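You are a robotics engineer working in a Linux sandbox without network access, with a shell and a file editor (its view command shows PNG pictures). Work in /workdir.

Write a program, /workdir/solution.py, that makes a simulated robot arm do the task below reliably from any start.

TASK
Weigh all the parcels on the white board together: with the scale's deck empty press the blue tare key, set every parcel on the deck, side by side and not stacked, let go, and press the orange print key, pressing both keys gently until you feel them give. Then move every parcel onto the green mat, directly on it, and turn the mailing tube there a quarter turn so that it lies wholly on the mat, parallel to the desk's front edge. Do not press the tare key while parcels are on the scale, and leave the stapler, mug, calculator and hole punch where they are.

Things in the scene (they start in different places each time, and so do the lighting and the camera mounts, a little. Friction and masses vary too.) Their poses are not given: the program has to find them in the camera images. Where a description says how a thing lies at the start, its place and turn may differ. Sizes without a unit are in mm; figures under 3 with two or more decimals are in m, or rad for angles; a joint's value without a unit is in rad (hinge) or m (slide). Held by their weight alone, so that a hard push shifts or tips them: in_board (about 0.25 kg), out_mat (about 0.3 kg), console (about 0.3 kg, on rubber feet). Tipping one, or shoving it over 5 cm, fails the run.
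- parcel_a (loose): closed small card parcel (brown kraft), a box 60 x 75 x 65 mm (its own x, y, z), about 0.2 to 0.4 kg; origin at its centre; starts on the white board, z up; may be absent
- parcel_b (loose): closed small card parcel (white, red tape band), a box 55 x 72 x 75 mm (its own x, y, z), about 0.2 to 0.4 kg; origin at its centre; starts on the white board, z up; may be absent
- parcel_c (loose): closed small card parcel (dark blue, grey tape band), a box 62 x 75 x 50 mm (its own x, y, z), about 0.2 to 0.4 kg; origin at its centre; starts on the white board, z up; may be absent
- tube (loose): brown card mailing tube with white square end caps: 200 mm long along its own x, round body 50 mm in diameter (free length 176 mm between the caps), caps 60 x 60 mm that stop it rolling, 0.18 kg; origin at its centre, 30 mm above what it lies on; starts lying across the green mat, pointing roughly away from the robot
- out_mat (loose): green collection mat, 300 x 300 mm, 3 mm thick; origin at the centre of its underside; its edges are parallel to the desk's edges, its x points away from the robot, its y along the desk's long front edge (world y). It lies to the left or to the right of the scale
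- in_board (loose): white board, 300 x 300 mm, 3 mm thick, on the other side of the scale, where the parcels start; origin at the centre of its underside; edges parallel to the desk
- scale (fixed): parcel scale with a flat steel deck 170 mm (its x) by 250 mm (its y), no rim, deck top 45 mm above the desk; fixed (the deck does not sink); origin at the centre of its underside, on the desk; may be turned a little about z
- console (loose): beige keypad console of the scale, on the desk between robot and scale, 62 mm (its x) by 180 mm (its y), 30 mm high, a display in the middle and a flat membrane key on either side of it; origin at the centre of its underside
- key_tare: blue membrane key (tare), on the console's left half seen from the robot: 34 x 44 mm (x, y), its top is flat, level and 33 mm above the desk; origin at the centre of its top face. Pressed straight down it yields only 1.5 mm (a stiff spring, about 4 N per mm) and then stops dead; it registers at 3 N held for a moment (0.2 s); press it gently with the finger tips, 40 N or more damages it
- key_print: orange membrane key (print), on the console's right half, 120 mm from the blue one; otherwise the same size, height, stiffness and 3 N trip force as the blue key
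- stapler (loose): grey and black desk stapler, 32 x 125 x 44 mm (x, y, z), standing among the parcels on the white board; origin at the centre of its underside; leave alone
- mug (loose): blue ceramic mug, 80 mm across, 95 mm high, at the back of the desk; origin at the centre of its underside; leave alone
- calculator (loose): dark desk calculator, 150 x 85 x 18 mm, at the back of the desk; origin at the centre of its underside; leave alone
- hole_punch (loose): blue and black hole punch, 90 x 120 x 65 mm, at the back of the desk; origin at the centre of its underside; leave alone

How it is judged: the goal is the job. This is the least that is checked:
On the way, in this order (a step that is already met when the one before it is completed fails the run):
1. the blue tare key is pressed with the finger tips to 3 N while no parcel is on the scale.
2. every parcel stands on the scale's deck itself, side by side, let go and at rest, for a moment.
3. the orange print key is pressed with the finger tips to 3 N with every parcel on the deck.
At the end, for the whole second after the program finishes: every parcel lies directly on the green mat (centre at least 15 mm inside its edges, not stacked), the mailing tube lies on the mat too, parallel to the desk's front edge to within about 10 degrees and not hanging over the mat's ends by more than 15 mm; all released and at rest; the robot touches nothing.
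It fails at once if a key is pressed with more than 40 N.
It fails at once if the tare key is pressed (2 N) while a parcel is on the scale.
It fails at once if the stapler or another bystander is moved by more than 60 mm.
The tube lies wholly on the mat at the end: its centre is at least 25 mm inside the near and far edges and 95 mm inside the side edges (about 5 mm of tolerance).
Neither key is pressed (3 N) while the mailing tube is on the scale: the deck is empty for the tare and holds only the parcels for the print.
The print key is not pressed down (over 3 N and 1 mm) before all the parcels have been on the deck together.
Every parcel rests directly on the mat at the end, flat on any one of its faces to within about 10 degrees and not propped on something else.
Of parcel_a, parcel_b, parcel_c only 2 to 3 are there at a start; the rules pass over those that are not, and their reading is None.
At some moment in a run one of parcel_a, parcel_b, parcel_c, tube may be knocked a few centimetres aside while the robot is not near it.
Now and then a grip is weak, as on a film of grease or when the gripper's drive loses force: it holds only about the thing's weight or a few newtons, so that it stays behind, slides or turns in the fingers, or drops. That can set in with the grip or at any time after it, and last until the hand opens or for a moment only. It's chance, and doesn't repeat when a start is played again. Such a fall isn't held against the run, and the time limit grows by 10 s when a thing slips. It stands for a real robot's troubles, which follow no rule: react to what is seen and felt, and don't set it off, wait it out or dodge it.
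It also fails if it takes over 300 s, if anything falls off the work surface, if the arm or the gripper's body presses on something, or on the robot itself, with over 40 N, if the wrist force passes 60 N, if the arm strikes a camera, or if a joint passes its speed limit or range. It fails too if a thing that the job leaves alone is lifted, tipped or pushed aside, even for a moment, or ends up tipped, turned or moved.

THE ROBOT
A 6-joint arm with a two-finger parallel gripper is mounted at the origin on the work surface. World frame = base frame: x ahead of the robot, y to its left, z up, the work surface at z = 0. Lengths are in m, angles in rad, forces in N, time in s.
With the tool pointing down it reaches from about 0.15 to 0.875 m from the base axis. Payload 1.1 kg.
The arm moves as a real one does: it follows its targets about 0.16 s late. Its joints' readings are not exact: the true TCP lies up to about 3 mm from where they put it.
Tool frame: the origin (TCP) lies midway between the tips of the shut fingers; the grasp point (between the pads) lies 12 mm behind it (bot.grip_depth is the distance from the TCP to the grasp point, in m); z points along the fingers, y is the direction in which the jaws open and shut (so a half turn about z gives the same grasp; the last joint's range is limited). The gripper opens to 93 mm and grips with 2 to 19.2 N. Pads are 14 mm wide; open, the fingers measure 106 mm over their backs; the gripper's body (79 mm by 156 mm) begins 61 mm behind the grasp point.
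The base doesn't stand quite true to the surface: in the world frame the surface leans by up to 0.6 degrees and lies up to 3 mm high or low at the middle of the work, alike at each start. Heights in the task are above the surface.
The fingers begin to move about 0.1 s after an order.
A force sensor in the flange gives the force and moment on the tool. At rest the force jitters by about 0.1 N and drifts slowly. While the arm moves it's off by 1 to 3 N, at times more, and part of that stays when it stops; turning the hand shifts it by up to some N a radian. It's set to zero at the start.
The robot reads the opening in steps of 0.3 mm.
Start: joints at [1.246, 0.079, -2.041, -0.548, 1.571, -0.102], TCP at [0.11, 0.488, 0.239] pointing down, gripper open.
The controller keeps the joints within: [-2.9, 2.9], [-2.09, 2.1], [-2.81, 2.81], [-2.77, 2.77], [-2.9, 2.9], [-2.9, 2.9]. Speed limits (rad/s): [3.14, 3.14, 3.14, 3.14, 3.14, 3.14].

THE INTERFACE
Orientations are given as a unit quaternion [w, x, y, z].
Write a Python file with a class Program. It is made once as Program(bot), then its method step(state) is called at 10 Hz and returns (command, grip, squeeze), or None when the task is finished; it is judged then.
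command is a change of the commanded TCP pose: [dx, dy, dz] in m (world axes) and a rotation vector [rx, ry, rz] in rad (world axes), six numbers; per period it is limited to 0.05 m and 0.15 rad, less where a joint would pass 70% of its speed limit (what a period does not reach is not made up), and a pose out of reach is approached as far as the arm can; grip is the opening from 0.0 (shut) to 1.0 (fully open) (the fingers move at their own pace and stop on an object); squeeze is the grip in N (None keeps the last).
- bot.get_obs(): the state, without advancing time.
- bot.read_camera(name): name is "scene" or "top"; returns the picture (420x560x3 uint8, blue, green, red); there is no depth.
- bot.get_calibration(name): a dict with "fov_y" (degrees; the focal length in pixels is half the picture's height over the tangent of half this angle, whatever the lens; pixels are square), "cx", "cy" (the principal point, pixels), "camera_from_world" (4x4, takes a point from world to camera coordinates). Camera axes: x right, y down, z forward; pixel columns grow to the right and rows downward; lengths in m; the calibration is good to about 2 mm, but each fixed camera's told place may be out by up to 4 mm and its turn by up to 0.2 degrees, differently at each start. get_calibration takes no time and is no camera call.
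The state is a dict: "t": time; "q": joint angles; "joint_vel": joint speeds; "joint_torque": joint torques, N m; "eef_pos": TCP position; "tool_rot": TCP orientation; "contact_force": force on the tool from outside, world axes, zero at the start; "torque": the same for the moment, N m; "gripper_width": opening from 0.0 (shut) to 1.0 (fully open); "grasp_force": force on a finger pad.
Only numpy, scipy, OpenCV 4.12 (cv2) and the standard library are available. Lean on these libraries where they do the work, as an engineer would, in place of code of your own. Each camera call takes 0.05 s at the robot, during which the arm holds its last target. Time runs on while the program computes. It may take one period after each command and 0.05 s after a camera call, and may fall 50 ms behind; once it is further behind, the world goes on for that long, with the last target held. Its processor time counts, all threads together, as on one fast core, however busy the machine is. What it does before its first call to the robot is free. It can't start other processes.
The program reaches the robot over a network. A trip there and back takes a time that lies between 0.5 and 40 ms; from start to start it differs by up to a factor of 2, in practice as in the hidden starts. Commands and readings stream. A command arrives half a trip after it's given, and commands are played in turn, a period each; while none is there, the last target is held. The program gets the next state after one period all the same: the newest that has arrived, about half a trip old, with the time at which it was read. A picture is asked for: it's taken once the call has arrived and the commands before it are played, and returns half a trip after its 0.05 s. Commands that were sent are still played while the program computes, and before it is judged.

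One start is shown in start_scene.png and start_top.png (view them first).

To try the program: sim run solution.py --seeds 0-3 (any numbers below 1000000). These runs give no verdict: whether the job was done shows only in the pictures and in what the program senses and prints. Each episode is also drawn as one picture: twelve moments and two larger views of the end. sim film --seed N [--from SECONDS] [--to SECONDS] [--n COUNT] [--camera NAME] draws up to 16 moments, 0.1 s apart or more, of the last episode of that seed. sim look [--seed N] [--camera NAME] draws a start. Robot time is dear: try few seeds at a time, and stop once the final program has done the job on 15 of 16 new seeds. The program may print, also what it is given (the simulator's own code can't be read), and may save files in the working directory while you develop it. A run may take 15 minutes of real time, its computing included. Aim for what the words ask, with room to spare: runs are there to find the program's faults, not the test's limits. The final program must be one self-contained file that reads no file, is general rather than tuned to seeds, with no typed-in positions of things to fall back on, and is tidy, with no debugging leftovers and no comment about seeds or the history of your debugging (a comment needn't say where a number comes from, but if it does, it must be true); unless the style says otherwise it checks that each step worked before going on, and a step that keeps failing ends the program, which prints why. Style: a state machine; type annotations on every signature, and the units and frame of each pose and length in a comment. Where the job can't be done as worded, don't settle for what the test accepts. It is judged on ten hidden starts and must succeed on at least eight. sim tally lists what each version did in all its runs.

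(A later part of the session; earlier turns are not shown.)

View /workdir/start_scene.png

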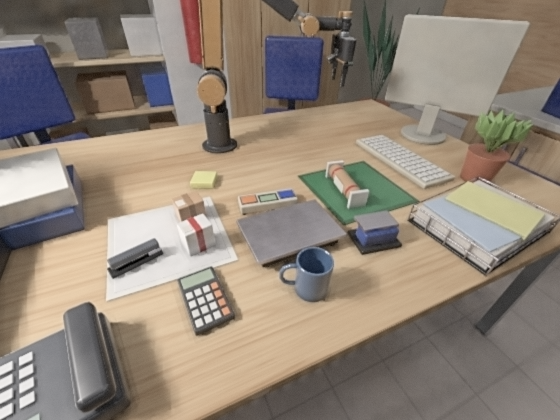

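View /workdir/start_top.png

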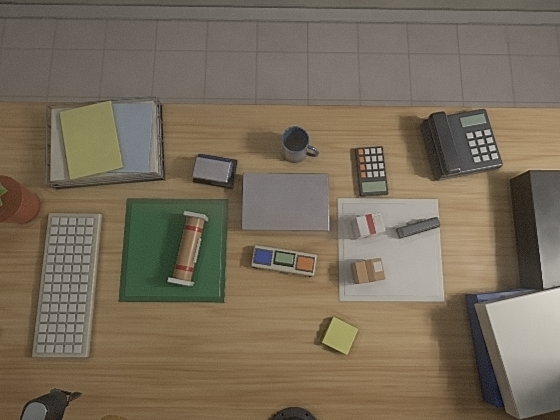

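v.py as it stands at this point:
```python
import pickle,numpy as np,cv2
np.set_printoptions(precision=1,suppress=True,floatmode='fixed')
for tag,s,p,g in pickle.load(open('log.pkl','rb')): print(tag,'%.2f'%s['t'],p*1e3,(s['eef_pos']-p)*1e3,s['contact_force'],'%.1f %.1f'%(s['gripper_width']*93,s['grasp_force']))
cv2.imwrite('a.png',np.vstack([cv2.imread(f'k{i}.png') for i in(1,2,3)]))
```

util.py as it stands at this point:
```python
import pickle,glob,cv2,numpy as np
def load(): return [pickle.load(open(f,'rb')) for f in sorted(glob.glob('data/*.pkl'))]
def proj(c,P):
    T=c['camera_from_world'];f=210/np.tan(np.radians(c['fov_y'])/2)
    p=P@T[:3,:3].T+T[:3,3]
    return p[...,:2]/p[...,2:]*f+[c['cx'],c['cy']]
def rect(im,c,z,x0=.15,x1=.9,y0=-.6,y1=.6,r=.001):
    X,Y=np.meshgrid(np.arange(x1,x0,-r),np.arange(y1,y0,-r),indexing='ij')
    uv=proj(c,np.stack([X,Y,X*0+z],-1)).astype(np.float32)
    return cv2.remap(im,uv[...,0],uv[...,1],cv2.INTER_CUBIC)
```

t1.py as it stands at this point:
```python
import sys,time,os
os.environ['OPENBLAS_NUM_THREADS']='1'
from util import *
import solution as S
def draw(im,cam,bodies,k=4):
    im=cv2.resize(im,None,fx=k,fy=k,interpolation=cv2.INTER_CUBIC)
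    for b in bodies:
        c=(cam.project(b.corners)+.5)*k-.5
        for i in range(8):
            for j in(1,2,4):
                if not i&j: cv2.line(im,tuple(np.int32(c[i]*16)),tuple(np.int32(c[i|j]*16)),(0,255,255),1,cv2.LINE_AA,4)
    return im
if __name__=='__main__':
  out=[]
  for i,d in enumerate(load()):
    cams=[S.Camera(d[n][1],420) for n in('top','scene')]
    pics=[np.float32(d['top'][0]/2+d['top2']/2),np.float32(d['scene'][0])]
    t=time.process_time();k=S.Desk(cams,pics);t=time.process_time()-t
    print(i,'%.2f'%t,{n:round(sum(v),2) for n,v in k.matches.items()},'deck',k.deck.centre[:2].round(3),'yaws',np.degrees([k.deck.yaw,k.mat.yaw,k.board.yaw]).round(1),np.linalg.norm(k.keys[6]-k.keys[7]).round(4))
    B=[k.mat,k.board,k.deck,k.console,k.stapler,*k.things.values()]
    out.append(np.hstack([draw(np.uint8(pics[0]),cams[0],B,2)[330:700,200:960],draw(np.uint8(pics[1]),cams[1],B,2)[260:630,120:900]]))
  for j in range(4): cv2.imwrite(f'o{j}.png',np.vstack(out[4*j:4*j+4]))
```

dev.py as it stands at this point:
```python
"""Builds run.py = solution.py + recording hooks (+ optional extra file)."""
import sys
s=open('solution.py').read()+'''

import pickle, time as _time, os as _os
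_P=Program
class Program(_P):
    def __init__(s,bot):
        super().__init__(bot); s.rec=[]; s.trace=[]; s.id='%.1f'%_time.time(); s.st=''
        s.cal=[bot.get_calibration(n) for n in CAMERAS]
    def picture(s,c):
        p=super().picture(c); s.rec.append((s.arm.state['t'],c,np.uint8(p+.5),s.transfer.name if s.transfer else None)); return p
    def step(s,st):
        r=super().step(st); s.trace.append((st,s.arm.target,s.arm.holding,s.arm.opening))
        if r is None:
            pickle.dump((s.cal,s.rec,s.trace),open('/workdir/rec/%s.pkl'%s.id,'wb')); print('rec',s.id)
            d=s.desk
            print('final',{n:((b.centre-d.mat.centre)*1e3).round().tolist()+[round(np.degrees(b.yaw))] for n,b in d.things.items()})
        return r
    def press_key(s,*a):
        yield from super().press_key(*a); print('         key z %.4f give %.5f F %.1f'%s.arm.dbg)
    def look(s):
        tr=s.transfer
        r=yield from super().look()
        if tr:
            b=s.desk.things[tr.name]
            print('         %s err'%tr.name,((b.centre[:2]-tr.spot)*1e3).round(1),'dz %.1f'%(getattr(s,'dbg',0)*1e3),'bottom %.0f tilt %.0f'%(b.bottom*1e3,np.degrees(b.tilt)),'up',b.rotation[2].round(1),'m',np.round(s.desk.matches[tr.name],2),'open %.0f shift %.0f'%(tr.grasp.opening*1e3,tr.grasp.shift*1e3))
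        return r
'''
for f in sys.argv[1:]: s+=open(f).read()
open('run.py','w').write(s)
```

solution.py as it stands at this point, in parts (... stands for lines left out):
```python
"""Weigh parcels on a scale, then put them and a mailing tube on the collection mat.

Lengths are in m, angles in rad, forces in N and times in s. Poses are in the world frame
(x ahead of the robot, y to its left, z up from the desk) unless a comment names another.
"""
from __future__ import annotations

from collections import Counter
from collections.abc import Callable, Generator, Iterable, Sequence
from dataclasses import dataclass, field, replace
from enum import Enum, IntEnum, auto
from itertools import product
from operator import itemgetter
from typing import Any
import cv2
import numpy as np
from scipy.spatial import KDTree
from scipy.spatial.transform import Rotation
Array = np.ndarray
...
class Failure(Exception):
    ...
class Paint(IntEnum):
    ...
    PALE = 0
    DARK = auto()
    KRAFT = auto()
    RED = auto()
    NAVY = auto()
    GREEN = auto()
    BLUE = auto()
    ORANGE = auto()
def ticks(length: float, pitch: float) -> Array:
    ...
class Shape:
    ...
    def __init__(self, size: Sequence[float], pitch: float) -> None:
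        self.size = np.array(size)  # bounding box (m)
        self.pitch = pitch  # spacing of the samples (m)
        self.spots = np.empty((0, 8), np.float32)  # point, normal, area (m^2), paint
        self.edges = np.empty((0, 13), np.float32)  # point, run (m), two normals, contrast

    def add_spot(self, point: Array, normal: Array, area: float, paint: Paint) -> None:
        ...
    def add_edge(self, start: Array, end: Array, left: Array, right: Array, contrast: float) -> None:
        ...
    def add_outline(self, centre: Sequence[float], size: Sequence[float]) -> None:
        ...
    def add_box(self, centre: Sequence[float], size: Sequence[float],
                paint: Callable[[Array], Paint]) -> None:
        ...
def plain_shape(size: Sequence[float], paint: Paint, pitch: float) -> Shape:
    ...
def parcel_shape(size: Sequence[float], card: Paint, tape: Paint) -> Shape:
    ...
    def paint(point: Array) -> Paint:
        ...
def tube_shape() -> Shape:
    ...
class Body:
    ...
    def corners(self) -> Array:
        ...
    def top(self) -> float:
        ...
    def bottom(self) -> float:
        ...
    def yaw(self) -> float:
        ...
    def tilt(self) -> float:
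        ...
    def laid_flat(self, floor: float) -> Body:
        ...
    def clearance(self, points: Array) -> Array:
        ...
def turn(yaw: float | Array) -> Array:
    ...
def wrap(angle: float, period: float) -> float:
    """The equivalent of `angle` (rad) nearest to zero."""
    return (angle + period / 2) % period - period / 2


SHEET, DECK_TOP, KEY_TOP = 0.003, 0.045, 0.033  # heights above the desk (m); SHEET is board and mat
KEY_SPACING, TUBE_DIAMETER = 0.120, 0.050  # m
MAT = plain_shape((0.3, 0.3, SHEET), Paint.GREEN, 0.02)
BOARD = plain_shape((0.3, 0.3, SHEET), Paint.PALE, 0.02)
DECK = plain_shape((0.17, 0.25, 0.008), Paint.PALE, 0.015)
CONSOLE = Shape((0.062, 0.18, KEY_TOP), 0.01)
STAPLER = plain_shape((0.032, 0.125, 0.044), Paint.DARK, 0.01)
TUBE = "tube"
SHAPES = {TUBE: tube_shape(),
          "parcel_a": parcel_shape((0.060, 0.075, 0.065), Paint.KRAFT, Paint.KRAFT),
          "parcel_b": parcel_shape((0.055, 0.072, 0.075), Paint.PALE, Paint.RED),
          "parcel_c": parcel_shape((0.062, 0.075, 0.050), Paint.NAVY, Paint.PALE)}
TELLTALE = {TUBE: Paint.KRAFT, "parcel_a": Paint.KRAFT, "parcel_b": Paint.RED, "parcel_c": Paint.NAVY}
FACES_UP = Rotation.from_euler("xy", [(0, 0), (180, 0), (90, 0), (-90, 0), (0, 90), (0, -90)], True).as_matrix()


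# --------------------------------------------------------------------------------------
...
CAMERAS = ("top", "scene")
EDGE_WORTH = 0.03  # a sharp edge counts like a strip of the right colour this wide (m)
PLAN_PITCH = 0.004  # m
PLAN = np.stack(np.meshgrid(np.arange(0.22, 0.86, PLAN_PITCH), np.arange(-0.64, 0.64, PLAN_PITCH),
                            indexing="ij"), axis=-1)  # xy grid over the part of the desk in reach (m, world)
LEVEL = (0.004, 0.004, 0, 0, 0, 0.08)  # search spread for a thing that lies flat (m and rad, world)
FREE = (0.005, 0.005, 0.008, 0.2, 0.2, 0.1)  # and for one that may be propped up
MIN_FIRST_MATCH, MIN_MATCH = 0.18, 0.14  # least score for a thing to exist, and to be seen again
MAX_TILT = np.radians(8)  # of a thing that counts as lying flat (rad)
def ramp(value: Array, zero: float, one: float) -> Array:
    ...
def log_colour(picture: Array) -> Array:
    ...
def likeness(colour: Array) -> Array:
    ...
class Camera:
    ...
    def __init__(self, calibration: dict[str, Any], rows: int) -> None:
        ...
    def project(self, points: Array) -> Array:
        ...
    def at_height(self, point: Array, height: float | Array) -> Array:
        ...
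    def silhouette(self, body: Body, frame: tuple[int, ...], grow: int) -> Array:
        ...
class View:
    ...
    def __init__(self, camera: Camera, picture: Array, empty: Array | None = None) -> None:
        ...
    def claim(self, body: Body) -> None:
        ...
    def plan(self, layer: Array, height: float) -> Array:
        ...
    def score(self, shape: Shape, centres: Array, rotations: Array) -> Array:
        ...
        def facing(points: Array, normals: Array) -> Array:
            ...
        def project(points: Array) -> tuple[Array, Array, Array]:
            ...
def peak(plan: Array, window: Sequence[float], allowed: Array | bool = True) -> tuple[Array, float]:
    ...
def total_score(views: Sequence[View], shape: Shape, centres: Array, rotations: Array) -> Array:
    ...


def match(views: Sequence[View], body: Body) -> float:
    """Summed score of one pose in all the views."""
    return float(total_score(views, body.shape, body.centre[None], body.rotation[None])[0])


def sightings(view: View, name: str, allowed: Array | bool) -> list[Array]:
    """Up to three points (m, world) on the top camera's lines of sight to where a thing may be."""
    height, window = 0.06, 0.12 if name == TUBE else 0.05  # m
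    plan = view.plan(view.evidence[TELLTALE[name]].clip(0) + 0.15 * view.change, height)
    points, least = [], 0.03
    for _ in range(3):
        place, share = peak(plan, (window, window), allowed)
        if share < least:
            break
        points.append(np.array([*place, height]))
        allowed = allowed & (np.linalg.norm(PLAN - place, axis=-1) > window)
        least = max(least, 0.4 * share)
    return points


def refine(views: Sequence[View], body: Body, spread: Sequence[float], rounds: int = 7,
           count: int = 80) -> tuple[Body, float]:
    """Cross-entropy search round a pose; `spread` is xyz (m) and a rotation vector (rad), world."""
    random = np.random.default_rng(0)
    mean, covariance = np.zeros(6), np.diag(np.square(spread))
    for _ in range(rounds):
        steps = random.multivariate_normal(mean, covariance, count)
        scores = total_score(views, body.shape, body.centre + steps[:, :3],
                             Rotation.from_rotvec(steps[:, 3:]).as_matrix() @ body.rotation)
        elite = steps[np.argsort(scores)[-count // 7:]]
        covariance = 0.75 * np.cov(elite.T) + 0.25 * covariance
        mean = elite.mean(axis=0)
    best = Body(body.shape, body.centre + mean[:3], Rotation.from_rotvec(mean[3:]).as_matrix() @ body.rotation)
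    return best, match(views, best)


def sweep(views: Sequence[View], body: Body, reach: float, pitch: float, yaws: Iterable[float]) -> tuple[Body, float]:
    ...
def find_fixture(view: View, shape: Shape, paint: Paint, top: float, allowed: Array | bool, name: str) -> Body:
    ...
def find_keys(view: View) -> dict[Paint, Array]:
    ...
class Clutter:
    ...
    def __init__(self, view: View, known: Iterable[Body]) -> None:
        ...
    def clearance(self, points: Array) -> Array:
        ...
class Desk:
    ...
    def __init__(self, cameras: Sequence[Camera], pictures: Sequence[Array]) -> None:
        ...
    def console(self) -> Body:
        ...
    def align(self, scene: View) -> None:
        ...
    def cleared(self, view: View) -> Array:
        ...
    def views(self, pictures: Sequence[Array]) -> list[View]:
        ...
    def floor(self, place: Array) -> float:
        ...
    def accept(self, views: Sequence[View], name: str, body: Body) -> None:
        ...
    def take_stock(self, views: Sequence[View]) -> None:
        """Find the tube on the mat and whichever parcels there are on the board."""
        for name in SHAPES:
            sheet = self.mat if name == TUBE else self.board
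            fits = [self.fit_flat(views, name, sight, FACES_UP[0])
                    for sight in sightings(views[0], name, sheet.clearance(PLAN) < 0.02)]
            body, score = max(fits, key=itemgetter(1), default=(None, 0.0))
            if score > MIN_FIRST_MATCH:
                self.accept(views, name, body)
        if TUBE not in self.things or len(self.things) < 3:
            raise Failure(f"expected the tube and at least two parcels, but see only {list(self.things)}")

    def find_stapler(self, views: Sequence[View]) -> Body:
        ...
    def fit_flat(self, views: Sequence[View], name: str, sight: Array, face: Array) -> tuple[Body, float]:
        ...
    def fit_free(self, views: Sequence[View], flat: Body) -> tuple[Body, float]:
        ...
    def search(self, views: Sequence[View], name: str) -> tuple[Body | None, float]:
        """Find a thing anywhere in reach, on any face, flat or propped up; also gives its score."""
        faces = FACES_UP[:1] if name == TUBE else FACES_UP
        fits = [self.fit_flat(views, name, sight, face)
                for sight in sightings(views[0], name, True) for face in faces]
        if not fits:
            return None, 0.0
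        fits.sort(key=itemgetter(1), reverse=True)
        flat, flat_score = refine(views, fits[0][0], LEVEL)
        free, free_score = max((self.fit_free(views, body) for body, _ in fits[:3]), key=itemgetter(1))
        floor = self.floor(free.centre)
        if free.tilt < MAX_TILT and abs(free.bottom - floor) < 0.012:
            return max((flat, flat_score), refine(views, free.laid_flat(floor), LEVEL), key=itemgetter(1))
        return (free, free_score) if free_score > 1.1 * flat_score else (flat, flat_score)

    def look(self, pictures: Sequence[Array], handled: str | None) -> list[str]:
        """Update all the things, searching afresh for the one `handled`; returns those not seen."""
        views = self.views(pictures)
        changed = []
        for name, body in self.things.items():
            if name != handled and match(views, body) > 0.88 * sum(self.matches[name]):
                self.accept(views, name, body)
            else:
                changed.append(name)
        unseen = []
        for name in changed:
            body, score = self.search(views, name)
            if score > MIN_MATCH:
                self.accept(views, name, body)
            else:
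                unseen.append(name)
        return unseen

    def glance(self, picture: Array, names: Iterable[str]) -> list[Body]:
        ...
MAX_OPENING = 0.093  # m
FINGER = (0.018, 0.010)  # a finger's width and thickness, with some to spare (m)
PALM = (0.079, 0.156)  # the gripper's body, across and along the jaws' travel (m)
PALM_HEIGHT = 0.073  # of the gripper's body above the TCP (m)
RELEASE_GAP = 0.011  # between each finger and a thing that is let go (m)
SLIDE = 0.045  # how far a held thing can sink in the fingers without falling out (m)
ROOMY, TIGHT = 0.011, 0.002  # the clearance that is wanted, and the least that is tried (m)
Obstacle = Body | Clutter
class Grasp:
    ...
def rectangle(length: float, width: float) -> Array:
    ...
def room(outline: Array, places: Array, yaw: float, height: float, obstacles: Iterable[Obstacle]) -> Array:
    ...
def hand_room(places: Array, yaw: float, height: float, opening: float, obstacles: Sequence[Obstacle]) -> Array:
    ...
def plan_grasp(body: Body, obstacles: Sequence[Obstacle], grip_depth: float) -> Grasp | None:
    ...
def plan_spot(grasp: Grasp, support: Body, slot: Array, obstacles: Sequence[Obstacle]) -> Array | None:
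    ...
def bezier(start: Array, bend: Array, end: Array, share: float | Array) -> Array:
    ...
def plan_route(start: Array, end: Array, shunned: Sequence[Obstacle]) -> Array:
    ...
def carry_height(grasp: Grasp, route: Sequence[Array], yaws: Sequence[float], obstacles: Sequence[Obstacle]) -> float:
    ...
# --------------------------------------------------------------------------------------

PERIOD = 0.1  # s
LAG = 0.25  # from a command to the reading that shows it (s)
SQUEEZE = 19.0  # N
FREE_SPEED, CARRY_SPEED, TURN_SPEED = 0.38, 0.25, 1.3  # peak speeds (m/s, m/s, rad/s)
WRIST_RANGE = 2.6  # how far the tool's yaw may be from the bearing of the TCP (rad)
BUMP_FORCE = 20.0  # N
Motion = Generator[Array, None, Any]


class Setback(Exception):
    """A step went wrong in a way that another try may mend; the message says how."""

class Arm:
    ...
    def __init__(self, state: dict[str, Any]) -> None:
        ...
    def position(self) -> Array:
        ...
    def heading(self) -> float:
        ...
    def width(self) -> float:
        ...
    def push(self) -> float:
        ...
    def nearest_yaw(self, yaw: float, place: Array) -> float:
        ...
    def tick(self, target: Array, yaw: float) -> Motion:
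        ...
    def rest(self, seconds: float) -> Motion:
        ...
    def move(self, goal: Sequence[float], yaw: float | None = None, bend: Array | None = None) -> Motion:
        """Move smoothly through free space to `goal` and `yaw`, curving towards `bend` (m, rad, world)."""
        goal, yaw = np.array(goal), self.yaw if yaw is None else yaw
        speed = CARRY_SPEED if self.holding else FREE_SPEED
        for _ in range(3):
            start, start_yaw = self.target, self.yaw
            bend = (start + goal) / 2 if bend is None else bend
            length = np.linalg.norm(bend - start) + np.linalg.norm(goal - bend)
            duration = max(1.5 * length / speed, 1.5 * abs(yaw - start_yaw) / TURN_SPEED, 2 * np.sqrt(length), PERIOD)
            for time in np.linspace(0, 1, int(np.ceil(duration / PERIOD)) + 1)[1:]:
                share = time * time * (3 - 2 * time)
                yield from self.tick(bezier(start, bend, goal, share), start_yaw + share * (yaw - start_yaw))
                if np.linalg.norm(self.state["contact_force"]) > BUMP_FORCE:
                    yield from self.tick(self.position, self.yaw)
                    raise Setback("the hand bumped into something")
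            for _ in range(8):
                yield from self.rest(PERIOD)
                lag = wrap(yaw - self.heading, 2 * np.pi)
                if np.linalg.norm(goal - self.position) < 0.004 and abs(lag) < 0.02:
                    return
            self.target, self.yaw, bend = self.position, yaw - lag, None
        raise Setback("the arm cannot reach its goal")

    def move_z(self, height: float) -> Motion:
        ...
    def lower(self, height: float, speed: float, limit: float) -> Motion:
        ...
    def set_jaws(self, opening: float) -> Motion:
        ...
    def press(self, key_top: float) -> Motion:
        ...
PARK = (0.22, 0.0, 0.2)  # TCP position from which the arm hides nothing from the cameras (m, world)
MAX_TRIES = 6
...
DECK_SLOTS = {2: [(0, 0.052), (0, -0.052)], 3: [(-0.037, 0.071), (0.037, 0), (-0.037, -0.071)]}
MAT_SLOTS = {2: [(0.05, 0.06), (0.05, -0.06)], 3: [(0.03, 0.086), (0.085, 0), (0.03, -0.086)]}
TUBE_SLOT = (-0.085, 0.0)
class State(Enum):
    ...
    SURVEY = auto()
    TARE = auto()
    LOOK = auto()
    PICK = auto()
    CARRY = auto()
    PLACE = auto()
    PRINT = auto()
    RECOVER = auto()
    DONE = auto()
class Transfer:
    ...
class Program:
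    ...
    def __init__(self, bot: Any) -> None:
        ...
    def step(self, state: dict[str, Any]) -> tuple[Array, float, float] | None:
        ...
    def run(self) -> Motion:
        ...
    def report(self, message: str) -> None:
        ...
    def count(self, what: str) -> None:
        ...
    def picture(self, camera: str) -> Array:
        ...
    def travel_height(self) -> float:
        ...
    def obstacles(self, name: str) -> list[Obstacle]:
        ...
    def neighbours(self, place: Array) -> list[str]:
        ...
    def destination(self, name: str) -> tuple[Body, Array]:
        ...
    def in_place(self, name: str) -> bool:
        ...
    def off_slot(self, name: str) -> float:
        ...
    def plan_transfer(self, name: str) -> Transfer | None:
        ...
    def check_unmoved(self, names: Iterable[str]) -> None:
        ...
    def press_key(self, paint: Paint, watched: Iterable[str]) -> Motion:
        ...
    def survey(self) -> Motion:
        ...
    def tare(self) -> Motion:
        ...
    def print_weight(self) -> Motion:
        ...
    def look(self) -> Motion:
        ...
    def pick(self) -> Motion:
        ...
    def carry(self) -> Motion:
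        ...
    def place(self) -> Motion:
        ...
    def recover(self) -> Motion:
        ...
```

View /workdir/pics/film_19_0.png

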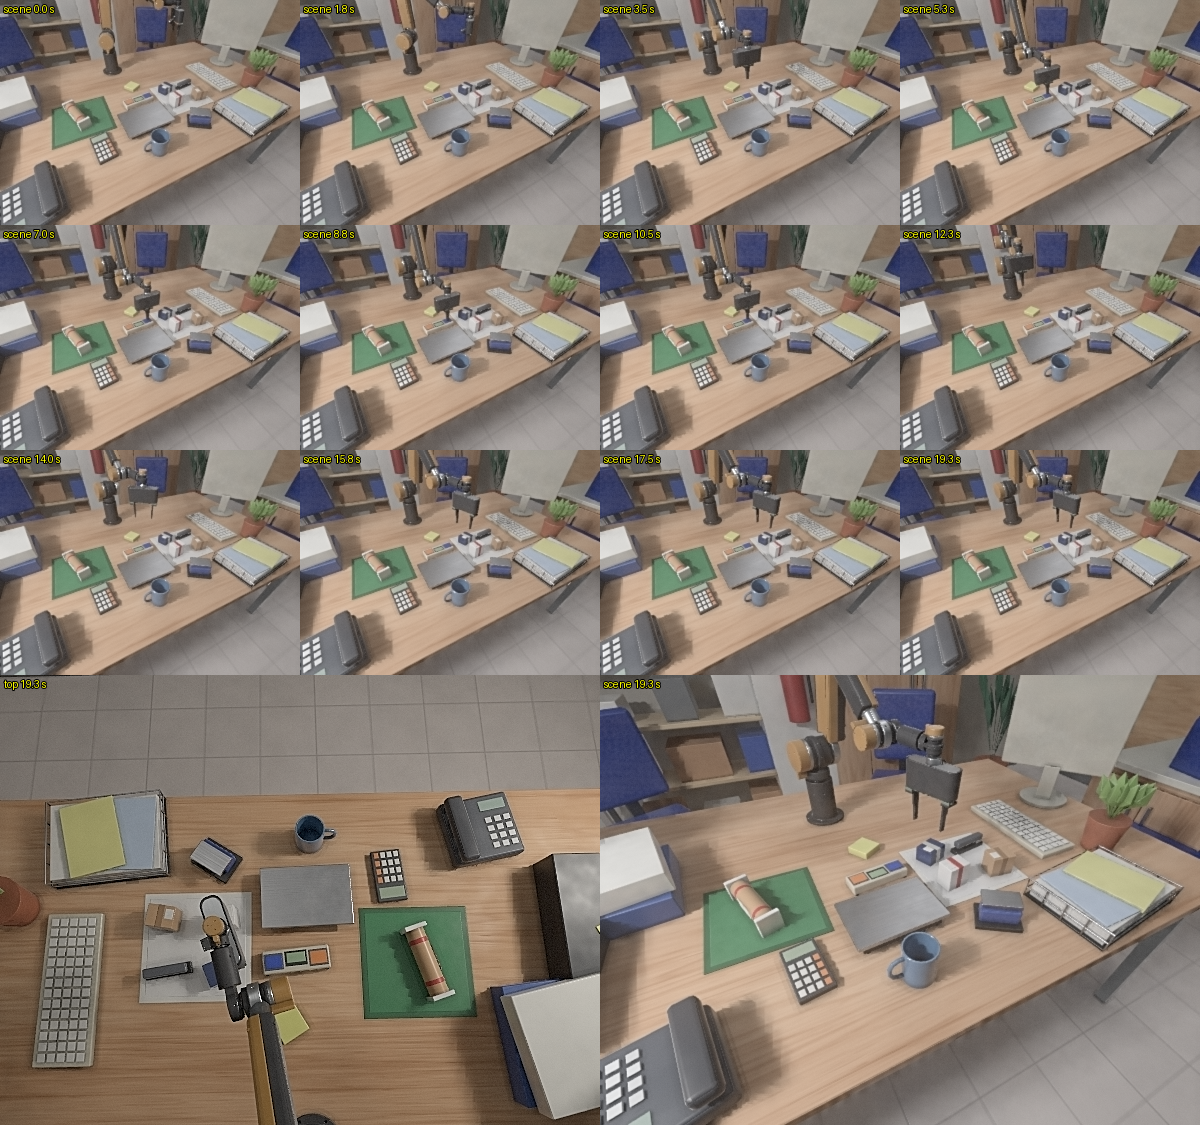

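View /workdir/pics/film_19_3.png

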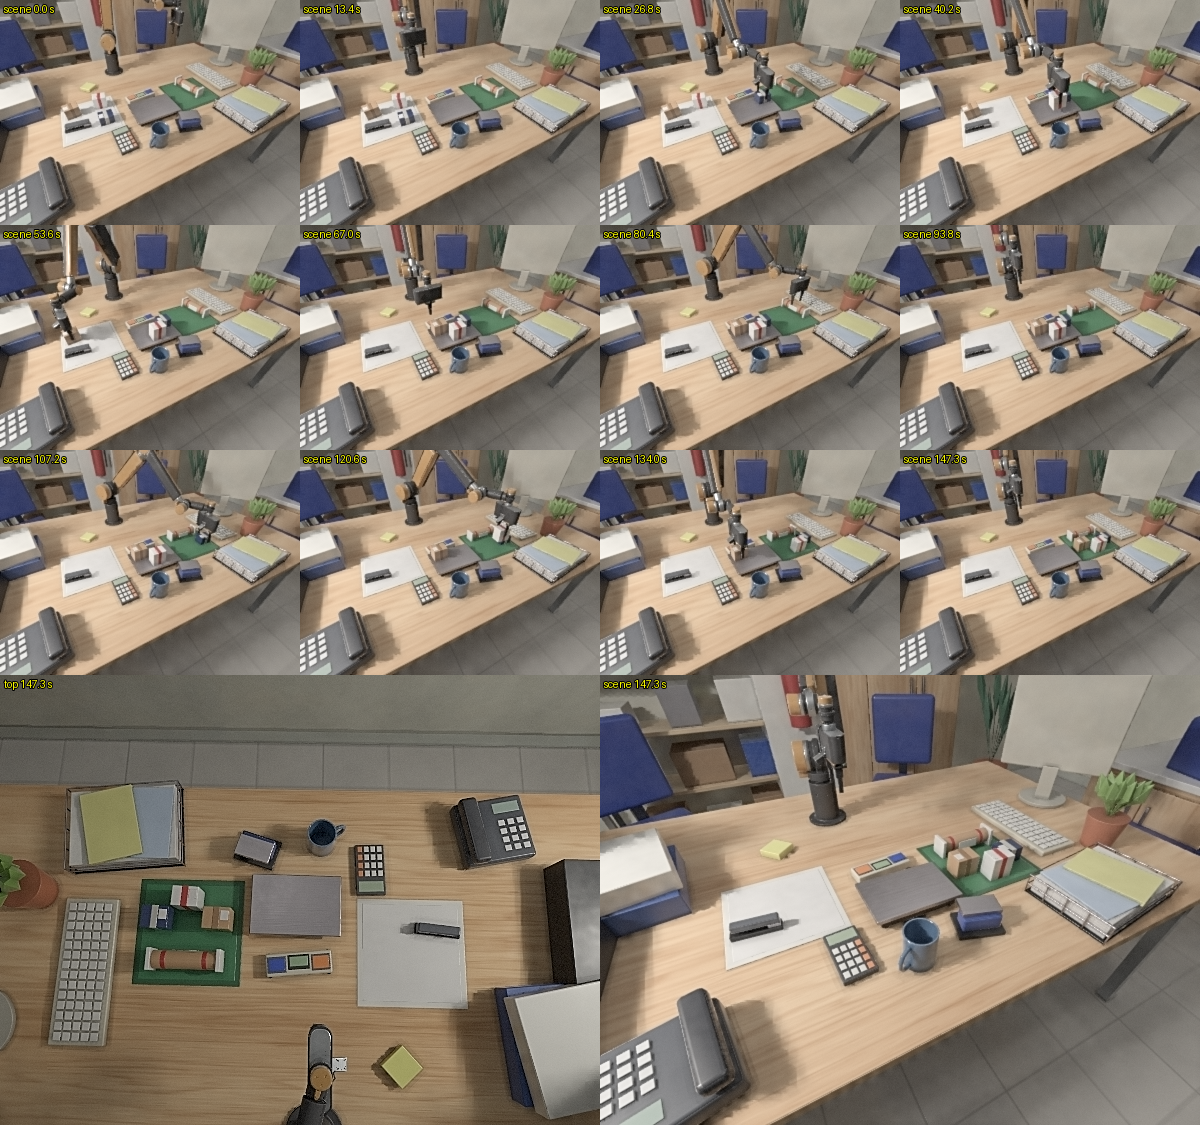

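```bash
cd /workdir; sed -i "s/s.id='%.1f'%_time.time()/s.id='%d_%s'%(_time.time()%100000,_os.urandom(2).hex())/" dev.py; python3 dev.py; mv rec/1*.pkl rec/0_a.pkl; sim run run.py --seeds 0 | grep rec; cat > v.py <<'E'
import pickle,numpy as np,glob,os
np.set_printoptions(precision=1,suppress=True,floatmode='fixed')
cal,rec,tr=pickle.load(open(max(glob.glob('rec/*'),key=os.path.getmtime),'rb'))
for s,p,h,o in tr[::2]: print('%.1f'%s['t'],s['eef_pos']*1e3,'q6 %.2f'%s['q'][5],s['contact_force'],s['torque']*10)
E
python3 v.py; cat > v2.py <<'E'
from util import *
import solution as S
D=load()
for i in(2,5,9):
    d=D[i];cams=[S.Camera(d[n][1],420) for n in('top','scene')]
    pics=[np.float32(d['top'][0]/2+d['top2']/2),np.float32(d['scene'][0])]
    k=S.Desk(cams,pics);v=k.views(pics)
    for n in S.SHAPES:
        sh=k.mat if n=='tube' else k.board
        print(i,n,[(s[:2].round(3),k.fit_flat(v,n,s,S.FACES_UP[0])[0].centre.round(3),round(k.fit_flat(v,n,s,S.FACES_UP[0])[1],2)) for s in S.sightings(v[0],n,sh.clearance(S.PLAN)<.02)])
E
python3 v2.py
```

```text
    rec 18320_e990
0.0 [110.3 487.1 237.8] q6 -0.10 [0.0 0.0 0.0] [-0.0 -0.0  0.0]
1.1 [110.3 487.0 237.9] q6 -0.10 [ 0.0  0.1 -0.0] [-0.0 -0.0  0.0]
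1.3 [114.8 482.3 237.2] q6 -0.10 [-0.5  0.7  0.0] [0.2 0.3 0.0]
1.5 [133.0 462.3 232.5] q6 -0.08 [ 0.4  0.4 -0.2] [ 0.3 -0.0 -0.1]
1.7 [162.8 429.1 224.8] q6 -0.06 [ 2.0 -0.5  0.0] [ 0.2 -0.3 -0.1]
1.9 [201.4 385.9 214.7] q6 -0.05 [ 3.5 -0.8 -0.2] [-0.2 -0.9 -0.1]
2.1 [245.8 336.2 203.1] q6 -0.05 [ 4.6 -2.7 -0.8] [-0.7 -1.5 -0.2]
2.3 [292.7 283.5 191.7] q6 -0.05 [ 5.5 -2.4  1.0] [-1.2 -1.9 -0.4]
2.5 [338.9 231.0 179.6] q6 -0.05 [ 7.2 -4.0  0.4] [-1.6 -2.6 -0.6]
2.7 [380.4 182.2 167.2] q6 -0.05 [ 7.8 -5.9 -0.5] [-2.1 -2.8 -0.7]
2.9 [416.1 141.2 157.6] q6 -0.03 [ 8.4 -8.4  0.2] [-2.9 -3.0 -0.8]
3.1 [442.0 111.4 150.4] q6 -0.01 [ 8.7 -8.2  0.0] [-3.2 -3.2 -0.9]
3.3 [455.5  96.8 146.6] q6 0.00 [ 8.9 -9.1  0.4] [-3.3 -3.0 -0.9]
3.6 [458.3  94.9 145.9] q6 0.00 [ 7.6 -8.8 -0.2] [-3.1 -2.8 -0.9]
3.8 [460.2  94.9 135.5] q6 0.00 [ 8.8 -9.5  1.1] [-3.2 -3.0 -0.9]
4.0 [460.1  94.8  99.5] q6 0.00 [ 7.6 -8.3 -0.1] [-3.0 -3.0 -0.9]
4.2 [459.2  94.7  60.7] q6 0.00 [ 9.2 -9.6  0.4] [-3.1 -3.1 -0.9]
4.4 [458.5  94.6  44.6] q6 0.00 [ 7.9 -9.0 -0.4] [-3.3 -2.9 -0.9]
4.6 [459.0  94.6  44.6] q6 0.00 [ 8.6 -9.0  0.0] [-3.2 -3.0 -0.9]
4.8 [458.7  94.6  44.2] q6 0.00 [ 8.5 -9.1 -0.2] [-3.2 -2.9 -0.9]
5.0 [458.5  94.5  43.9] q6 0.00 [ 8.3 -9.1 -0.0] [-3.3 -3.0 -1.0]
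5.2 [458.5  94.5  43.8] q6 0.00 [ 8.2 -9.2 -0.3] [-3.2 -3.0 -1.0]
5.4 [458.5  94.5  43.3] q6 0.00 [ 8.3 -8.9 -0.3] [-3.2 -3.0 -1.0]
5.6 [458.5  94.5  42.6] q6 0.00 [ 8.3 -9.4 -0.1] [-3.2 -3.0 -0.9]
5.8 [458.5  94.5  41.9] q6 0.00 [ 8.5 -9.1 -0.2] [-3.2 -3.0 -0.9]
6.0 [458.4  94.5  41.2] q6 0.00 [ 9.1 -8.9  0.2] [-3.1 -3.1 -0.9]
6.2 [458.3  94.5  40.4] q6 0.00 [ 8.8 -8.9 -0.0] [-3.1 -3.2 -1.0]
6.4 [458.3  94.5  39.7] q6 0.00 [ 8.7 -9.1 -0.2] [-3.1 -3.1 -1.0]
6.6 [458.4  94.5  39.1] q6 0.00 [ 8.6 -9.1  0.1] [-3.1 -3.1 -0.9]
6.8 [458.3  94.5  38.4] q6 0.00 [ 8.4 -8.8  0.1] [-3.1 -3.0 -0.9]
7.0 [458.4  94.5  37.7] q6 0.00 [ 8.3 -8.5  0.0] [-3.0 -2.9 -0.9]
7.2 [458.4  94.5  37.0] q6 0.00 [ 8.4 -8.5 -0.0] [-3.0 -2.9 -0.9]
7.4 [458.3  94.5  36.3] q6 0.00 [ 8.6 -9.0  0.1] [-3.2 -3.1 -0.9]
7.6 [458.3  94.5  35.6] q6 0.00 [ 8.9 -8.9 -0.1] [-3.1 -3.2 -1.0]
7.8 [458.3  94.5  34.8] q6 0.00 [ 9.2 -8.5 -0.1] [-3.1 -3.2 -1.0]
8.0 [458.3  94.5  34.1] q6 0.00 [ 8.8 -8.8  0.1] [-3.1 -3.2 -1.0]
8.2 [458.3  94.5  33.4] q6 0.00 [ 9.0 -8.9  0.1] [-3.1 -3.2 -0.9]
8.4 [458.3  94.5  32.7] q6 0.00 [ 8.6 -9.2  0.3] [-3.1 -3.1 -0.9]
8.6 [458.3  94.5  32.0] q6 0.00 [ 8.7 -9.1  0.2] [-3.2 -3.1 -0.9]
8.8 [458.2  94.5  31.3] q6 0.00 [ 8.8 -9.1  0.2] [-3.1 -3.0 -1.0]
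9.0 [458.4  94.5  30.7] q6 0.00 [ 8.4 -9.2  0.3] [-3.2 -3.0 -0.9]
9.2 [458.5  94.5  30.0] q6 0.00 [ 8.0 -9.4  1.0] [-3.3 -2.2 -1.0]
9.4 [458.5  94.5  29.5] q6 0.00 [ 7.2 -9.4  3.0] [-3.4 -0.4 -1.0]
9.6 [458.5  94.5  29.2] q6 0.00 [ 6.6 -9.5  4.3] [-3.5  0.7 -0.9]
9.8 [458.6  94.5  28.9] q6 0.00 [ 6.2 -9.5  4.8] [-3.6  1.3 -0.9]
10.0 [458.6  94.5  28.7] q6 0.00 [ 5.9 -9.8  5.8] [-3.7  1.9 -0.9]
10.2 [458.6  94.5  28.7] q6 0.00 [ 5.6 -9.8  6.1] [-3.7  2.3 -0.9]
10.4 [458.6  94.5  28.7] q6 0.00 [ 5.6 -9.7  6.0] [-3.7  2.2 -1.0]
10.6 [458.0  94.5  33.8] q6 0.00 [ 9.0 -9.4 -0.1] [-3.3 -3.0 -0.9]
10.8 [459.0  94.6  43.3] q6 0.00 [ 8.2 -9.3 -0.1] [-3.1 -3.0 -1.0]
11.0 [457.4  94.4  54.4] q6 0.00 [ 8.9 -9.2 -1.5] [-3.2 -3.0 -1.0]
11.2 [457.7  94.5  90.0] q6 0.00 [ 7.5 -8.1 -1.1] [-3.2 -3.0 -1.0]
11.4 [458.4  94.5 128.8] q6 0.00 [ 8.7 -9.6 -0.2] [-3.3 -3.1 -1.0]
11.6 [458.4  94.5 144.7] q6 0.00 [ 8.4 -9.0  0.2] [-3.1 -3.1 -0.9]
11.8 [456.1  93.4 146.2] q6 0.00 [ 9.7 -8.6 -0.0] [-3.0 -3.7 -1.1]
12.0 [428.8  82.7 152.2] q6 -0.02 [ 9.7 -9.7 -1.1] [-3.1 -3.5 -1.0]
12.2 [376.4  61.6 165.3] q6 -0.06 [ 9.1 -9.7  1.2] [-2.9 -3.2 -0.9]
12.4 [313.7  36.6 180.7] q6 -0.14 [ 7.3 -8.3 -1.4] [-3.2 -3.0 -0.9]
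12.6 [258.2  14.7 193.8] q6 -0.23 [ 8.7 -8.1  0.6] [-3.3 -2.8 -1.0]
12.8 [226.9   2.5 200.9] q6 -0.30 [ 8.1 -8.8 -0.0] [-3.3 -2.8 -1.0]
13.3 [220.2   0.7 200.5] q6 -0.32 [ 9.1 -9.5  0.1] [-3.3 -3.2 -1.0]
13.5 [227.0   4.8 199.4] q6 -0.26 [ 7.4 -8.7  0.1] [-3.4 -2.7 -1.0]
13.7 [252.9  21.1 196.2] q6 -0.07 [  7.6 -10.0  -0.5] [-3.9 -2.9 -1.1]
13.9 [295.2  48.4 190.2] q6 0.22 [  6.9 -14.2  -0.4] [-4.7 -2.7 -1.2]
14.1 [348.4  82.9 182.1] q6 0.55 [  7.9 -15.1   0.7] [-5.3 -2.6 -1.5]
14.3 [406.9 120.8 172.8] q6 0.87 [  5.7 -17.1   0.7] [-6.1 -2.3 -1.8]
14.5 [464.7 158.4 163.6] q6 1.17 [  5.0 -17.8   0.9] [-6.7 -1.7 -2.0]
14.7 [514.4 190.9 155.2] q6 1.42 [  5.2 -19.3   0.2] [-5.9 -2.8 -2.0]
14.9 [495.7 179.8 157.6] q6 1.47 [  1.4 -21.6  -0.6] [-7.5 -0.3 -2.1]
15.1 [491.9 176.9 159.7] q6 1.47 [  1.7 -20.5  -0.0] [-7.2 -0.6 -2.0]
15.3 [491.5 176.7 161.0] q6 1.48 [  2.0 -20.7   0.1] [-7.2 -0.7 -2.0]
15.5 [491.9 176.8 160.9] q6 1.48 [  1.4 -20.9   0.0] [-7.2 -0.5 -2.0]
15.7 [492.2 177.2 161.0] q6 1.48 [  2.4 -20.4  -0.0] [-7.1 -0.8 -2.0]
15.9 [492.2 177.4 161.1] q6 1.48 [  2.0 -20.5  -0.2] [-7.1 -0.7 -2.0]
16.1 [492.2 177.4 161.1] q6 1.48 [  2.1 -20.3  -0.3] [-7.2 -0.8 -2.0]
16.3 [492.4 177.8 162.8] q6 1.48 [  1.6 -20.4   0.0] [-7.2 -0.6 -2.1]
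16.5 [492.5 178.1 162.9] q6 1.48 [  1.8 -20.3   0.3] [-7.1 -0.7 -2.0]
16.7 [492.4 178.1 162.8] q6 1.48 [  1.7 -20.0   0.0] [-7.2 -0.5 -1.9]
16.9 [492.7 178.6 163.4] q6 1.48 [  2.1 -20.6  -0.0] [-7.2 -0.7 -2.1]
17.1 [492.7 178.7 163.4] q6 1.48 [  2.1 -20.7   0.1] [-7.3 -0.8 -2.0]
17.3 [492.8 179.0 164.5] q6 1.48 [  2.1 -21.0  -0.3] [-7.3 -0.6 -2.0]
17.5 [492.8 179.3 164.7] q6 1.48 [  1.8 -21.1  -0.4] [-7.5 -0.6 -2.1]
17.7 [492.9 179.3 164.8] q6 1.48 [  1.4 -20.5  -0.7] [-7.3 -0.6 -2.0]
17.9 [493.1 179.8 165.1] q6 1.48 [  1.7 -20.6  -0.4] [-7.3 -0.6 -2.1]
18.1 [493.0 179.9 165.1] q6 1.48 [  2.0 -20.6  -0.3] [-7.2 -0.6 -2.0]
2 tube [(array([ 0.544, -0.284]), array([ 0.527, -0.31 ,  0.033]), 0.34), (array([ 0.44 , -0.344]), array([ 0.428, -0.33 ,  0.033]), -0.02)]
2 parcel_a [(array([0.624, 0.212]), array([0.657, 0.207, 0.032]), -0.15), (array([0.576, 0.424]), array([0.579, 0.432, 0.036]), 0.17), (array([0.432, 0.224]), array([0.435, 0.198, 0.036]), 0.05)]
2 parcel_b [(array([0.44 , 0.448]), array([0.439, 0.442, 0.04 ]), 0.34)]
2 parcel_c [(array([0.576, 0.448]), array([0.578, 0.437, 0.028]), 0.77), (array([0.568, 0.396]), array([0.577, 0.419, 0.028]), 0.31)]
5 tube [(array([ 0.48 , -0.188]), array([ 0.467, -0.218,  0.033]), 0.43), (array([ 0.384, -0.26 ]), array([ 0.384, -0.231,  0.033]), -0.01)]
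5 parcel_a [(array([0.424, 0.284]), array([0.42 , 0.275, 0.036]), 0.62), (array([0.408, 0.236]), array([0.415, 0.255, 0.036]), 0.24)]
5 parcel_b [(array([0.564, 0.432]), array([0.562, 0.422, 0.04 ]), 0.41)]
5 parcel_c [(array([0.428, 0.44 ]), array([0.426, 0.43 , 0.028]), 0.72), (array([0.424, 0.388]), array([0.425, 0.405, 0.028]), 0.29)]
9 tube [(array([ 0.544, -0.216]), array([ 0.523, -0.231,  0.033]), 0.59), (array([ 0.432, -0.172]), array([ 0.444, -0.154,  0.033]), -0.04)]
9 parcel_a [(array([0.524, 0.472]), array([0.527, 0.456, 0.036]), 0.7), (array([0.52, 0.42]), array([0.517, 0.448, 0.036]), 0.44)]
9 parcel_b [(array([0.404, 0.28 ]), array([0.406, 0.289, 0.04 ]), 0.25), (array([0.388, 0.396]), array([0.406, 0.381, 0.04 ]), 0.02), (array([0.416, 0.48 ]), array([0.415, 0.467, 0.04 ]), 0.02)]
9 parcel_c [(array([0.4  , 0.308]), array([0.403, 0.293, 0.028]), 0.81), (array([0.396, 0.256]), array([0.394, 0.281, 0.028]), 0.33)]
```

```bash
cd /workdir; cat > ed.py <<'E'
def ed(*pairs):
    s=open('/workdir/solution.py').read()
    for a,b in zip(pairs[::2],pairs[1::2]):
        if isinstance(a,tuple):
            i=s.index(a[0]);j=s.index(a[1],i);s=s[:i]+b+s[j:]
        else:
            assert s.count(a)==1,(s.count(a),a);s=s.replace(a,b)
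    open('/workdir/solution.py','w').write(s)
E
python3 - <<'E'
from ed import ed
ed(('def sightings(','def refine('),'''def sightings(view: View, layer: Array, radius: float, allowed: Array | bool) -> list[Array]:
    """Up to three points (m, world) on the lines of sight to blobs of `radius` (m) in a view's `layer`."""
    height = 0.06  # m, world
    plan = view.plan(layer.clip(0), height) * allowed
    points, least = [], 0.03
    for _ in range(3):
        place, share = peak(plan, (radius, radius))
        if share < least:
            break
        for _ in range(3):
            near = np.linalg.norm(PLAN - place, axis=-1) < radius
            place = np.average(PLAN[near], axis=0, weights=plan[near] ** 2)
        points.append(np.array([*place, height]))
        plan[near] = 0
        least = max(least, 0.4 * share)
    return points


''',
'''            fits = [self.fit_flat(views, name, sight, FACES_UP[0])
                    for sight in sightings(views[0], name, sheet.clearance(PLAN) < 0.02)]
''','''            sights = sightings(views[0], views[0].evidence[TELLTALE[name]], SHAPES[name].radius,
                               sheet.clearance(PLAN) < 0.03)
            fits = [self.fit_flat(views, name, sight, FACES_UP[0]) for sight in sights]
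''',
'''        fits = [self.fit_flat(views, name, sight, face)
                for sight in sightings(views[0], name, True) for face in faces]
''','''        layer = views[0].evidence[TELLTALE[name]].clip(0) + 0.2 * views[0].change
        sights = sightings(views[0], layer, SHAPES[name].radius, True)
        fits = [self.fit_flat(views, name, sight, face) for sight, face in product(sights, faces)]
''',
'''        self.pitch = pitch  #''','''        self.radius = float(np.linalg.norm(size)) / 2  # bounding sphere (m)
        self.pitch = pitch  #''',
'''          "parcel_a": parcel_shape((0.060, 0.075, 0.065), Paint.KRAFT, Paint.KRAFT),
          "parcel_b": parcel_shape((0.055, 0.072, 0.075), Paint.PALE, Paint.RED),
          "parcel_c": parcel_shape((0.062, 0.075, 0.050), Paint.NAVY, Paint.PALE)}''',
'''          "parcel_c": parcel_shape((0.062, 0.075, 0.050), Paint.NAVY, Paint.PALE),
          "parcel_a": parcel_shape((0.060, 0.075, 0.065), Paint.KRAFT, Paint.KRAFT),
          "parcel_b": parcel_shape((0.055, 0.072, 0.075), Paint.PALE, Paint.RED)}''',
'SHAPES = {TUBE: tube_shape(),','SHAPES = {TUBE: tube_shape(),  # in the order of search: the easiest to see comes first',
'''        views = self.views(pictures)
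        changed = []''','''        views = self.views(pictures)
        for view in views:
            view.change[view.camera.silhouette(self.stapler, view.change.shape, 3)] = 0
        changed = []''',
'''                if np.linalg.norm(self.state["contact_force"]) > BUMP_FORCE:
''','''                recent.append(np.array(self.state["contact_force"]))
                if np.linalg.norm(recent[-1] - recent[0]) > BUMP_FORCE:
''',
'''        for _ in range(3):
            start, start_yaw''','''        recent: deque[Array] = deque(maxlen=4)  # the force reading drifts as the hand turns, so only jumps count
        for _ in range(3):
            start, start_yaw''',
'import Counter','import Counter, deque','BUMP_FORCE = 20.0','BUMP_FORCE = 16.0')
E
python3 t1.py | cut -c1-100; python3 dev.py; time sim run run.py --seeds 0-2,4
```

```text
0 0.44 {'tube': 0.58, 'parcel_c': 0.74, 'parcel_a': 0.62, 'parcel_b': 0.49} deck [ 0.618 -0.005] yaw
1 0.48 {'tube': 0.58, 'parcel_c': 0.69, 'parcel_a': 0.6, 'parcel_b': 0.42} deck [0.637 0.002] yaws [
2 0.53 {'tube': 0.58, 'parcel_c': 0.77, 'parcel_b': 0.34} deck [0.635 0.05 ] yaws [-0.4 -0.1 -0.5] 0
3 0.40 {'tube': 0.62, 'parcel_c': 0.77, 'parcel_a': 0.76, 'parcel_b': 0.4} deck [0.592 0.058] yaws [
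4 0.34 {'tube': 0.59, 'parcel_c': 0.75, 'parcel_a': 0.76} deck [0.647 0.011] yaws [ 0.5 -0.  -0.3] 0
5 0.39 {'tube': 0.56, 'parcel_c': 0.72, 'parcel_a': 0.62, 'parcel_b': 0.41} deck [0.606 0.043] yaws 
6 0.37 {'tube': 0.66, 'parcel_c': 0.77, 'parcel_a': 0.77, 'parcel_b': 0.34} deck [0.622 0.008] yaws 
7 0.37 {'tube': 0.63, 'parcel_c': 0.76, 'parcel_a': 0.79} deck [0.653 0.026] yaws [-1.4  0.1 -0.4] 0
8 0.37 {'tube': 0.59, 'parcel_c': 0.56, 'parcel_a': 0.81, 'parcel_b': 0.42} deck [0.646 0.006] yaws 
9 0.40 {'tube': 0.59, 'parcel_c': 0.81, 'parcel_a': 0.7} deck [0.59 0.06] yaws [-0.6 -0.2  0.2] 0.11
10 0.50 {'tube': 0.62, 'parcel_c': 0.57, 'parcel_a': 0.71, 'parcel_b': 0.3} deck [0.612 0.04 ] yaws 
11 0.38 {'tube': 0.54, 'parcel_c': 0.82, 'parcel_b': 0.42} deck [0.605 0.062] yaws [-3.2  0.1  0.3] 
12 0.35 {'tube': 0.58, 'parcel_c': 0.68, 'parcel_a': 0.76, 'parcel_b': 0.39} deck [0.656 0.051] yaws
13 0.35 {'tube': 0.63, 'parcel_c': 0.77, 'parcel_a': 0.7} deck [0.638 0.057] yaws [-0.9  0.3  1.1] 0
14 0.38 {'tube': 0.56, 'parcel_c': 0.62, 'parcel_a': 0.66, 'parcel_b': 0.45} deck [0.623 0.04 ] yaws
15 0.36 {'tube': 0.54, 'parcel_c': 0.64, 'parcel_a': 0.67, 'parcel_b': 0.5} deck [ 0.603 -0.012] yaw
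seed 0: ran (164.99 s, 4.27 s of it while the program computed)
  peaks (forces smoothed over 0.04 s; joint_speed as a share of its limit): {'wrist_N': 8.3, 'joint_speed': 0.53}
  printed:
       0.1 s  found parcel_b, parcel_c, parcel_a and the tube
             key z 0.0301 give 0.00098 F 6.2
      11.6 s  pressed the tare key
      12.9 s  moving parcel_b to the deck
      30.0 s  moving parcel_c to the deck
             parcel_b err [ 3.7 -0.6] dz -0.1 bottom 45 tilt 0 up [-0. -0. -1.] m [0.3  0.38] open 87 shift -0
      47.3 s  moving parcel_a to the deck
             parcel_c err [3.6 0.9] dz 0.2 bottom 45 tilt 0 up [0. 0. 1.] m [0.4  0.33] open 93 shift -0
      65.2 s  moving parcel_a to the deck
             parcel_a err [-85.3   9.7] dz -0.1 bottom 10 tilt 37 up [ 0.8  0.1 -0.6] m [0.29 0.28] open 92 shift -0
             parcel_a err [  5.8 -36.5] dz 4.8 bottom 45 tilt 0 up [1. 0. 0.] m [0.33 0.2 ] open 93 shift 0
             key z 0.0295 give 0.00091 F 6.3
      93.2 s  pressed the print key
      94.5 s  moving tube to the mat
     110.4 s  moving parcel_b to the mat
             tube err [ 2.6 -2.1] dz 1.1 bottom 3 tilt 0 up [0. 0. 1.] m [0.32 0.26] open 82 shift 0
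     128.3 s  moving parcel_c to the mat
             parcel_b err [ 2.3 -2.2] dz -0.6 bottom 3 tilt 0 up [0. 0. 1.] m [0.3 0.4] open 87 shift 0
     145.9 s  moving parcel_a to the mat
             parcel_c err [ 1.6 -4.1] dz 0.0 bottom 3 tilt 0 up [0. 0. 1.] m [0.41 0.3 ] open 93 shift -0
             parcel_a err [ 2.1 -3.9] dz 0.2 bottom 3 tilt 0 up [1. 0. 0.] m [0.37 0.31] open 93 shift 0
     163.0 s  the job is done
    rec 18376_4572
    final {'tube': [-82.0, -2.0, 32.0, 90], 'parcel_c': [87.0, -5.0, 26.0, 89], 'parcel_a': [33.0, 82.0, 32.0, 179], 'parcel_b': [32.0, -88.0, 39.0, 0]}
seed 1: ran (148.82 s, 4.08 s of it while the program computed)
  peaks (forces smoothed over 0.04 s; joint_speed as a share of its limit): {'wrist_N': 7.45, 'joint_speed': 0.48}
  printed:
       0.1 s  found parcel_b, parcel_a, parcel_c and the tube
             key z 0.0300 give 0.00093 F 6.2
      11.4 s  pressed the tare key
      12.7 s  moving parcel_b to the deck
      29.0 s  moving parcel_a to the deck
             parcel_b err [-2.6 -1.2] dz 6.0 bottom 45 tilt 0 up [0. 0. 1.] m [0.35 0.32] open 87 shift -0
      46.6 s  moving parcel_c to the deck
             parcel_a err [-2.3  0.6] dz 0.1 bottom 45 tilt 0 up [-0.  0.  1.] m [0.41 0.4 ] open 92 shift -0
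             parcel_c err [-2.6 -0.7] dz 2.4 bottom 45 tilt 0 up [0. 0. 1.] m [0.37 0.26] open 93 shift 0
             key z 0.0295 give 0.00079 F 6.4
      77.0 s  pressed the print key
      78.2 s  moving tube to the mat
      94.5 s  moving parcel_b to the mat
             tube err [-4.2  0.8] dz 0.9 bottom 3 tilt 0 up [0. 0. 1.] m [0.35 0.17] open 82 shift -0
     112.2 s  moving parcel_a to the mat
             parcel_b err [-4.5  1. ] dz -0.4 bottom 3 tilt 0 up [0. 0. 1.] m [0.33 0.32] open 87 shift -0
     129.9 s  moving parcel_c to the mat
             parcel_a err [-3.4  0.9] dz -0.3 bottom 3 tilt 0 up [0. 0. 1.] m [0.36 0.28] open 92 shift -0
             parcel_c err [-3.3 -0.8] dz -0.1 bottom 3 tilt 0 up [-0. -0.  1.] m [0.41 0.3 ] open 93 shift -0
     146.8 s  the job is done
    rec 18376_123b
    final {'tube': [-89.0, 1.0, 32.0, 90], 'parcel_c': [27.0, 93.0, 26.0, -2], 'parcel_a': [82.0, 1.0, 34.0, 0], 'parcel_b': [25.0, -85.0, 39.0, 0]}
seed 2: ran (118.13 s, 2.7 s of it while the program computed)
  peaks (forces smoothed over 0.04 s; joint_speed as a share of its limit): {'wrist_N': 8.77, 'joint_speed': 0.48}
  printed:
       0.1 s  found parcel_c, parcel_b and the tube
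             key z 0.0298 give 0.00093 F 7.0
      11.6 s  pressed the tare key
      13.0 s  moving parcel_c to the deck
      31.4 s  moving parcel_b to the deck
             parcel_c err [ 6.1 -1.7] dz -0.3 bottom 45 tilt 0 up [0. 0. 1.] m [0.42 0.36] open 93 shift -0
             parcel_b err [ 6.9 -0.1] dz 0.0 bottom 45 tilt 0 up [ 0.  0. -1.] m [0.3  0.25] open 87 shift -0
             key z 0.0296 give 0.00095 F 6.3
      61.4 s  pressed the print key
      62.7 s  moving tube to the mat
      79.4 s  moving parcel_c to the mat
             tube err [ 5.5 -6.4] dz 0.9 bottom 3 tilt 0 up [ 0. -0.  1.] m [0.31 0.27] open 82 shift 0
      97.9 s  moving parcel_b to the mat
             parcel_c err [ 6.  -1.2] dz -0.8 bottom 3 tilt 0 up [-0. -0.  1.] m [0.42 0.36] open 93 shift 0
             parcel_b err [ 5.1 -1.2] dz -0.6 bottom 3 tilt 0 up [ 0.  0. -1.] m [0.31 0.32] open 87 shift 0
     116.2 s  the job is done
    rec 18376_3790
    final {'tube': [-80.0, -7.0, 32.0, 90], 'parcel_c': [56.0, -61.0, 26.0, 0], 'parcel_b': [55.0, 59.0, 39.0, -178]}
seed 4: ran (149.47 s, 3.65 s of it while the program computed)
  peaks (forces smoothed over 0.04 s; joint_speed as a share of its limit): {'wrist_N': 7.41, 'joint_speed': 0.48}
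  printed:
       0.1 s  found parcel_a, parcel_b, parcel_c and the tube
             key z 0.0299 give 0.00086 F 6.0
      11.2 s  pressed the tare key
      12.4 s  moving parcel_a to the deck
      29.5 s  moving parcel_b to the deck
             parcel_a err [-3.  -0.1] dz 0.0 bottom 45 tilt 0 up [ 0. -0.  1.] m [0.34 0.36] open 92 shift 0
      48.9 s  moving parcel_c to the deck
             parcel_b err [-4.  -0.5] dz -0.0 bottom 45 tilt 0 up [ 0. -0. -1.] m [0.28 0.38] open 87 shift 0
             parcel_c err [-3.2  0.9] dz 0.3 bottom 45 tilt 0 up [0. 0. 1.] m [0.37 0.22] open 93 shift 0
             key z 0.0295 give 0.00085 F 6.2
      78.2 s  pressed the print key
      79.4 s  moving tube to the mat
      95.5 s  moving parcel_a to the mat
             tube err [-4.3  3.4] dz 0.9 bottom 3 tilt 0 up [ 0. -0.  1.] m [0.33 0.21] open 82 shift 0
     113.2 s  moving parcel_b to the mat
             parcel_a err [-5.2  0.5] dz -0.5 bottom 3 tilt 0 up [ 0. -0.  1.] m [0.35 0.28] open 92 shift 0
     131.1 s  moving parcel_c to the mat
             parcel_b err [-4.2 -0.6] dz -0.3 bottom 3 tilt 0 up [ 0.  0. -1.] m [0.31 0.31] open 87 shift 0
             parcel_c err [-4.3  0.3] dz 4.8 bottom 3 tilt 0 up [0. 0. 1.] m [0.42 0.26] open 93 shift 0
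     147.3 s  the job is done
    rec 18377_5b00
    final {'tube': [-89.0, 4.0, 32.0, 90], 'parcel_c': [26.0, 86.0, 26.0, 0], 'parcel_a': [25.0, -86.0, 34.0, -1], 'parcel_b': [81.0, -1.0, 39.0, 0]}
seed 0 drawn, picture: /workdir/pics/film_24_0.png
seed 1 drawn, picture: /workdir/pics/film_24_1.png
seed 2 drawn, picture: /workdir/pics/film_24_2.png
seed 4 drawn, picture: /workdir/pics/film_24_4.png
4 run

real	1m40.443s
user	0m0.025s
sys	0m0.008s
```

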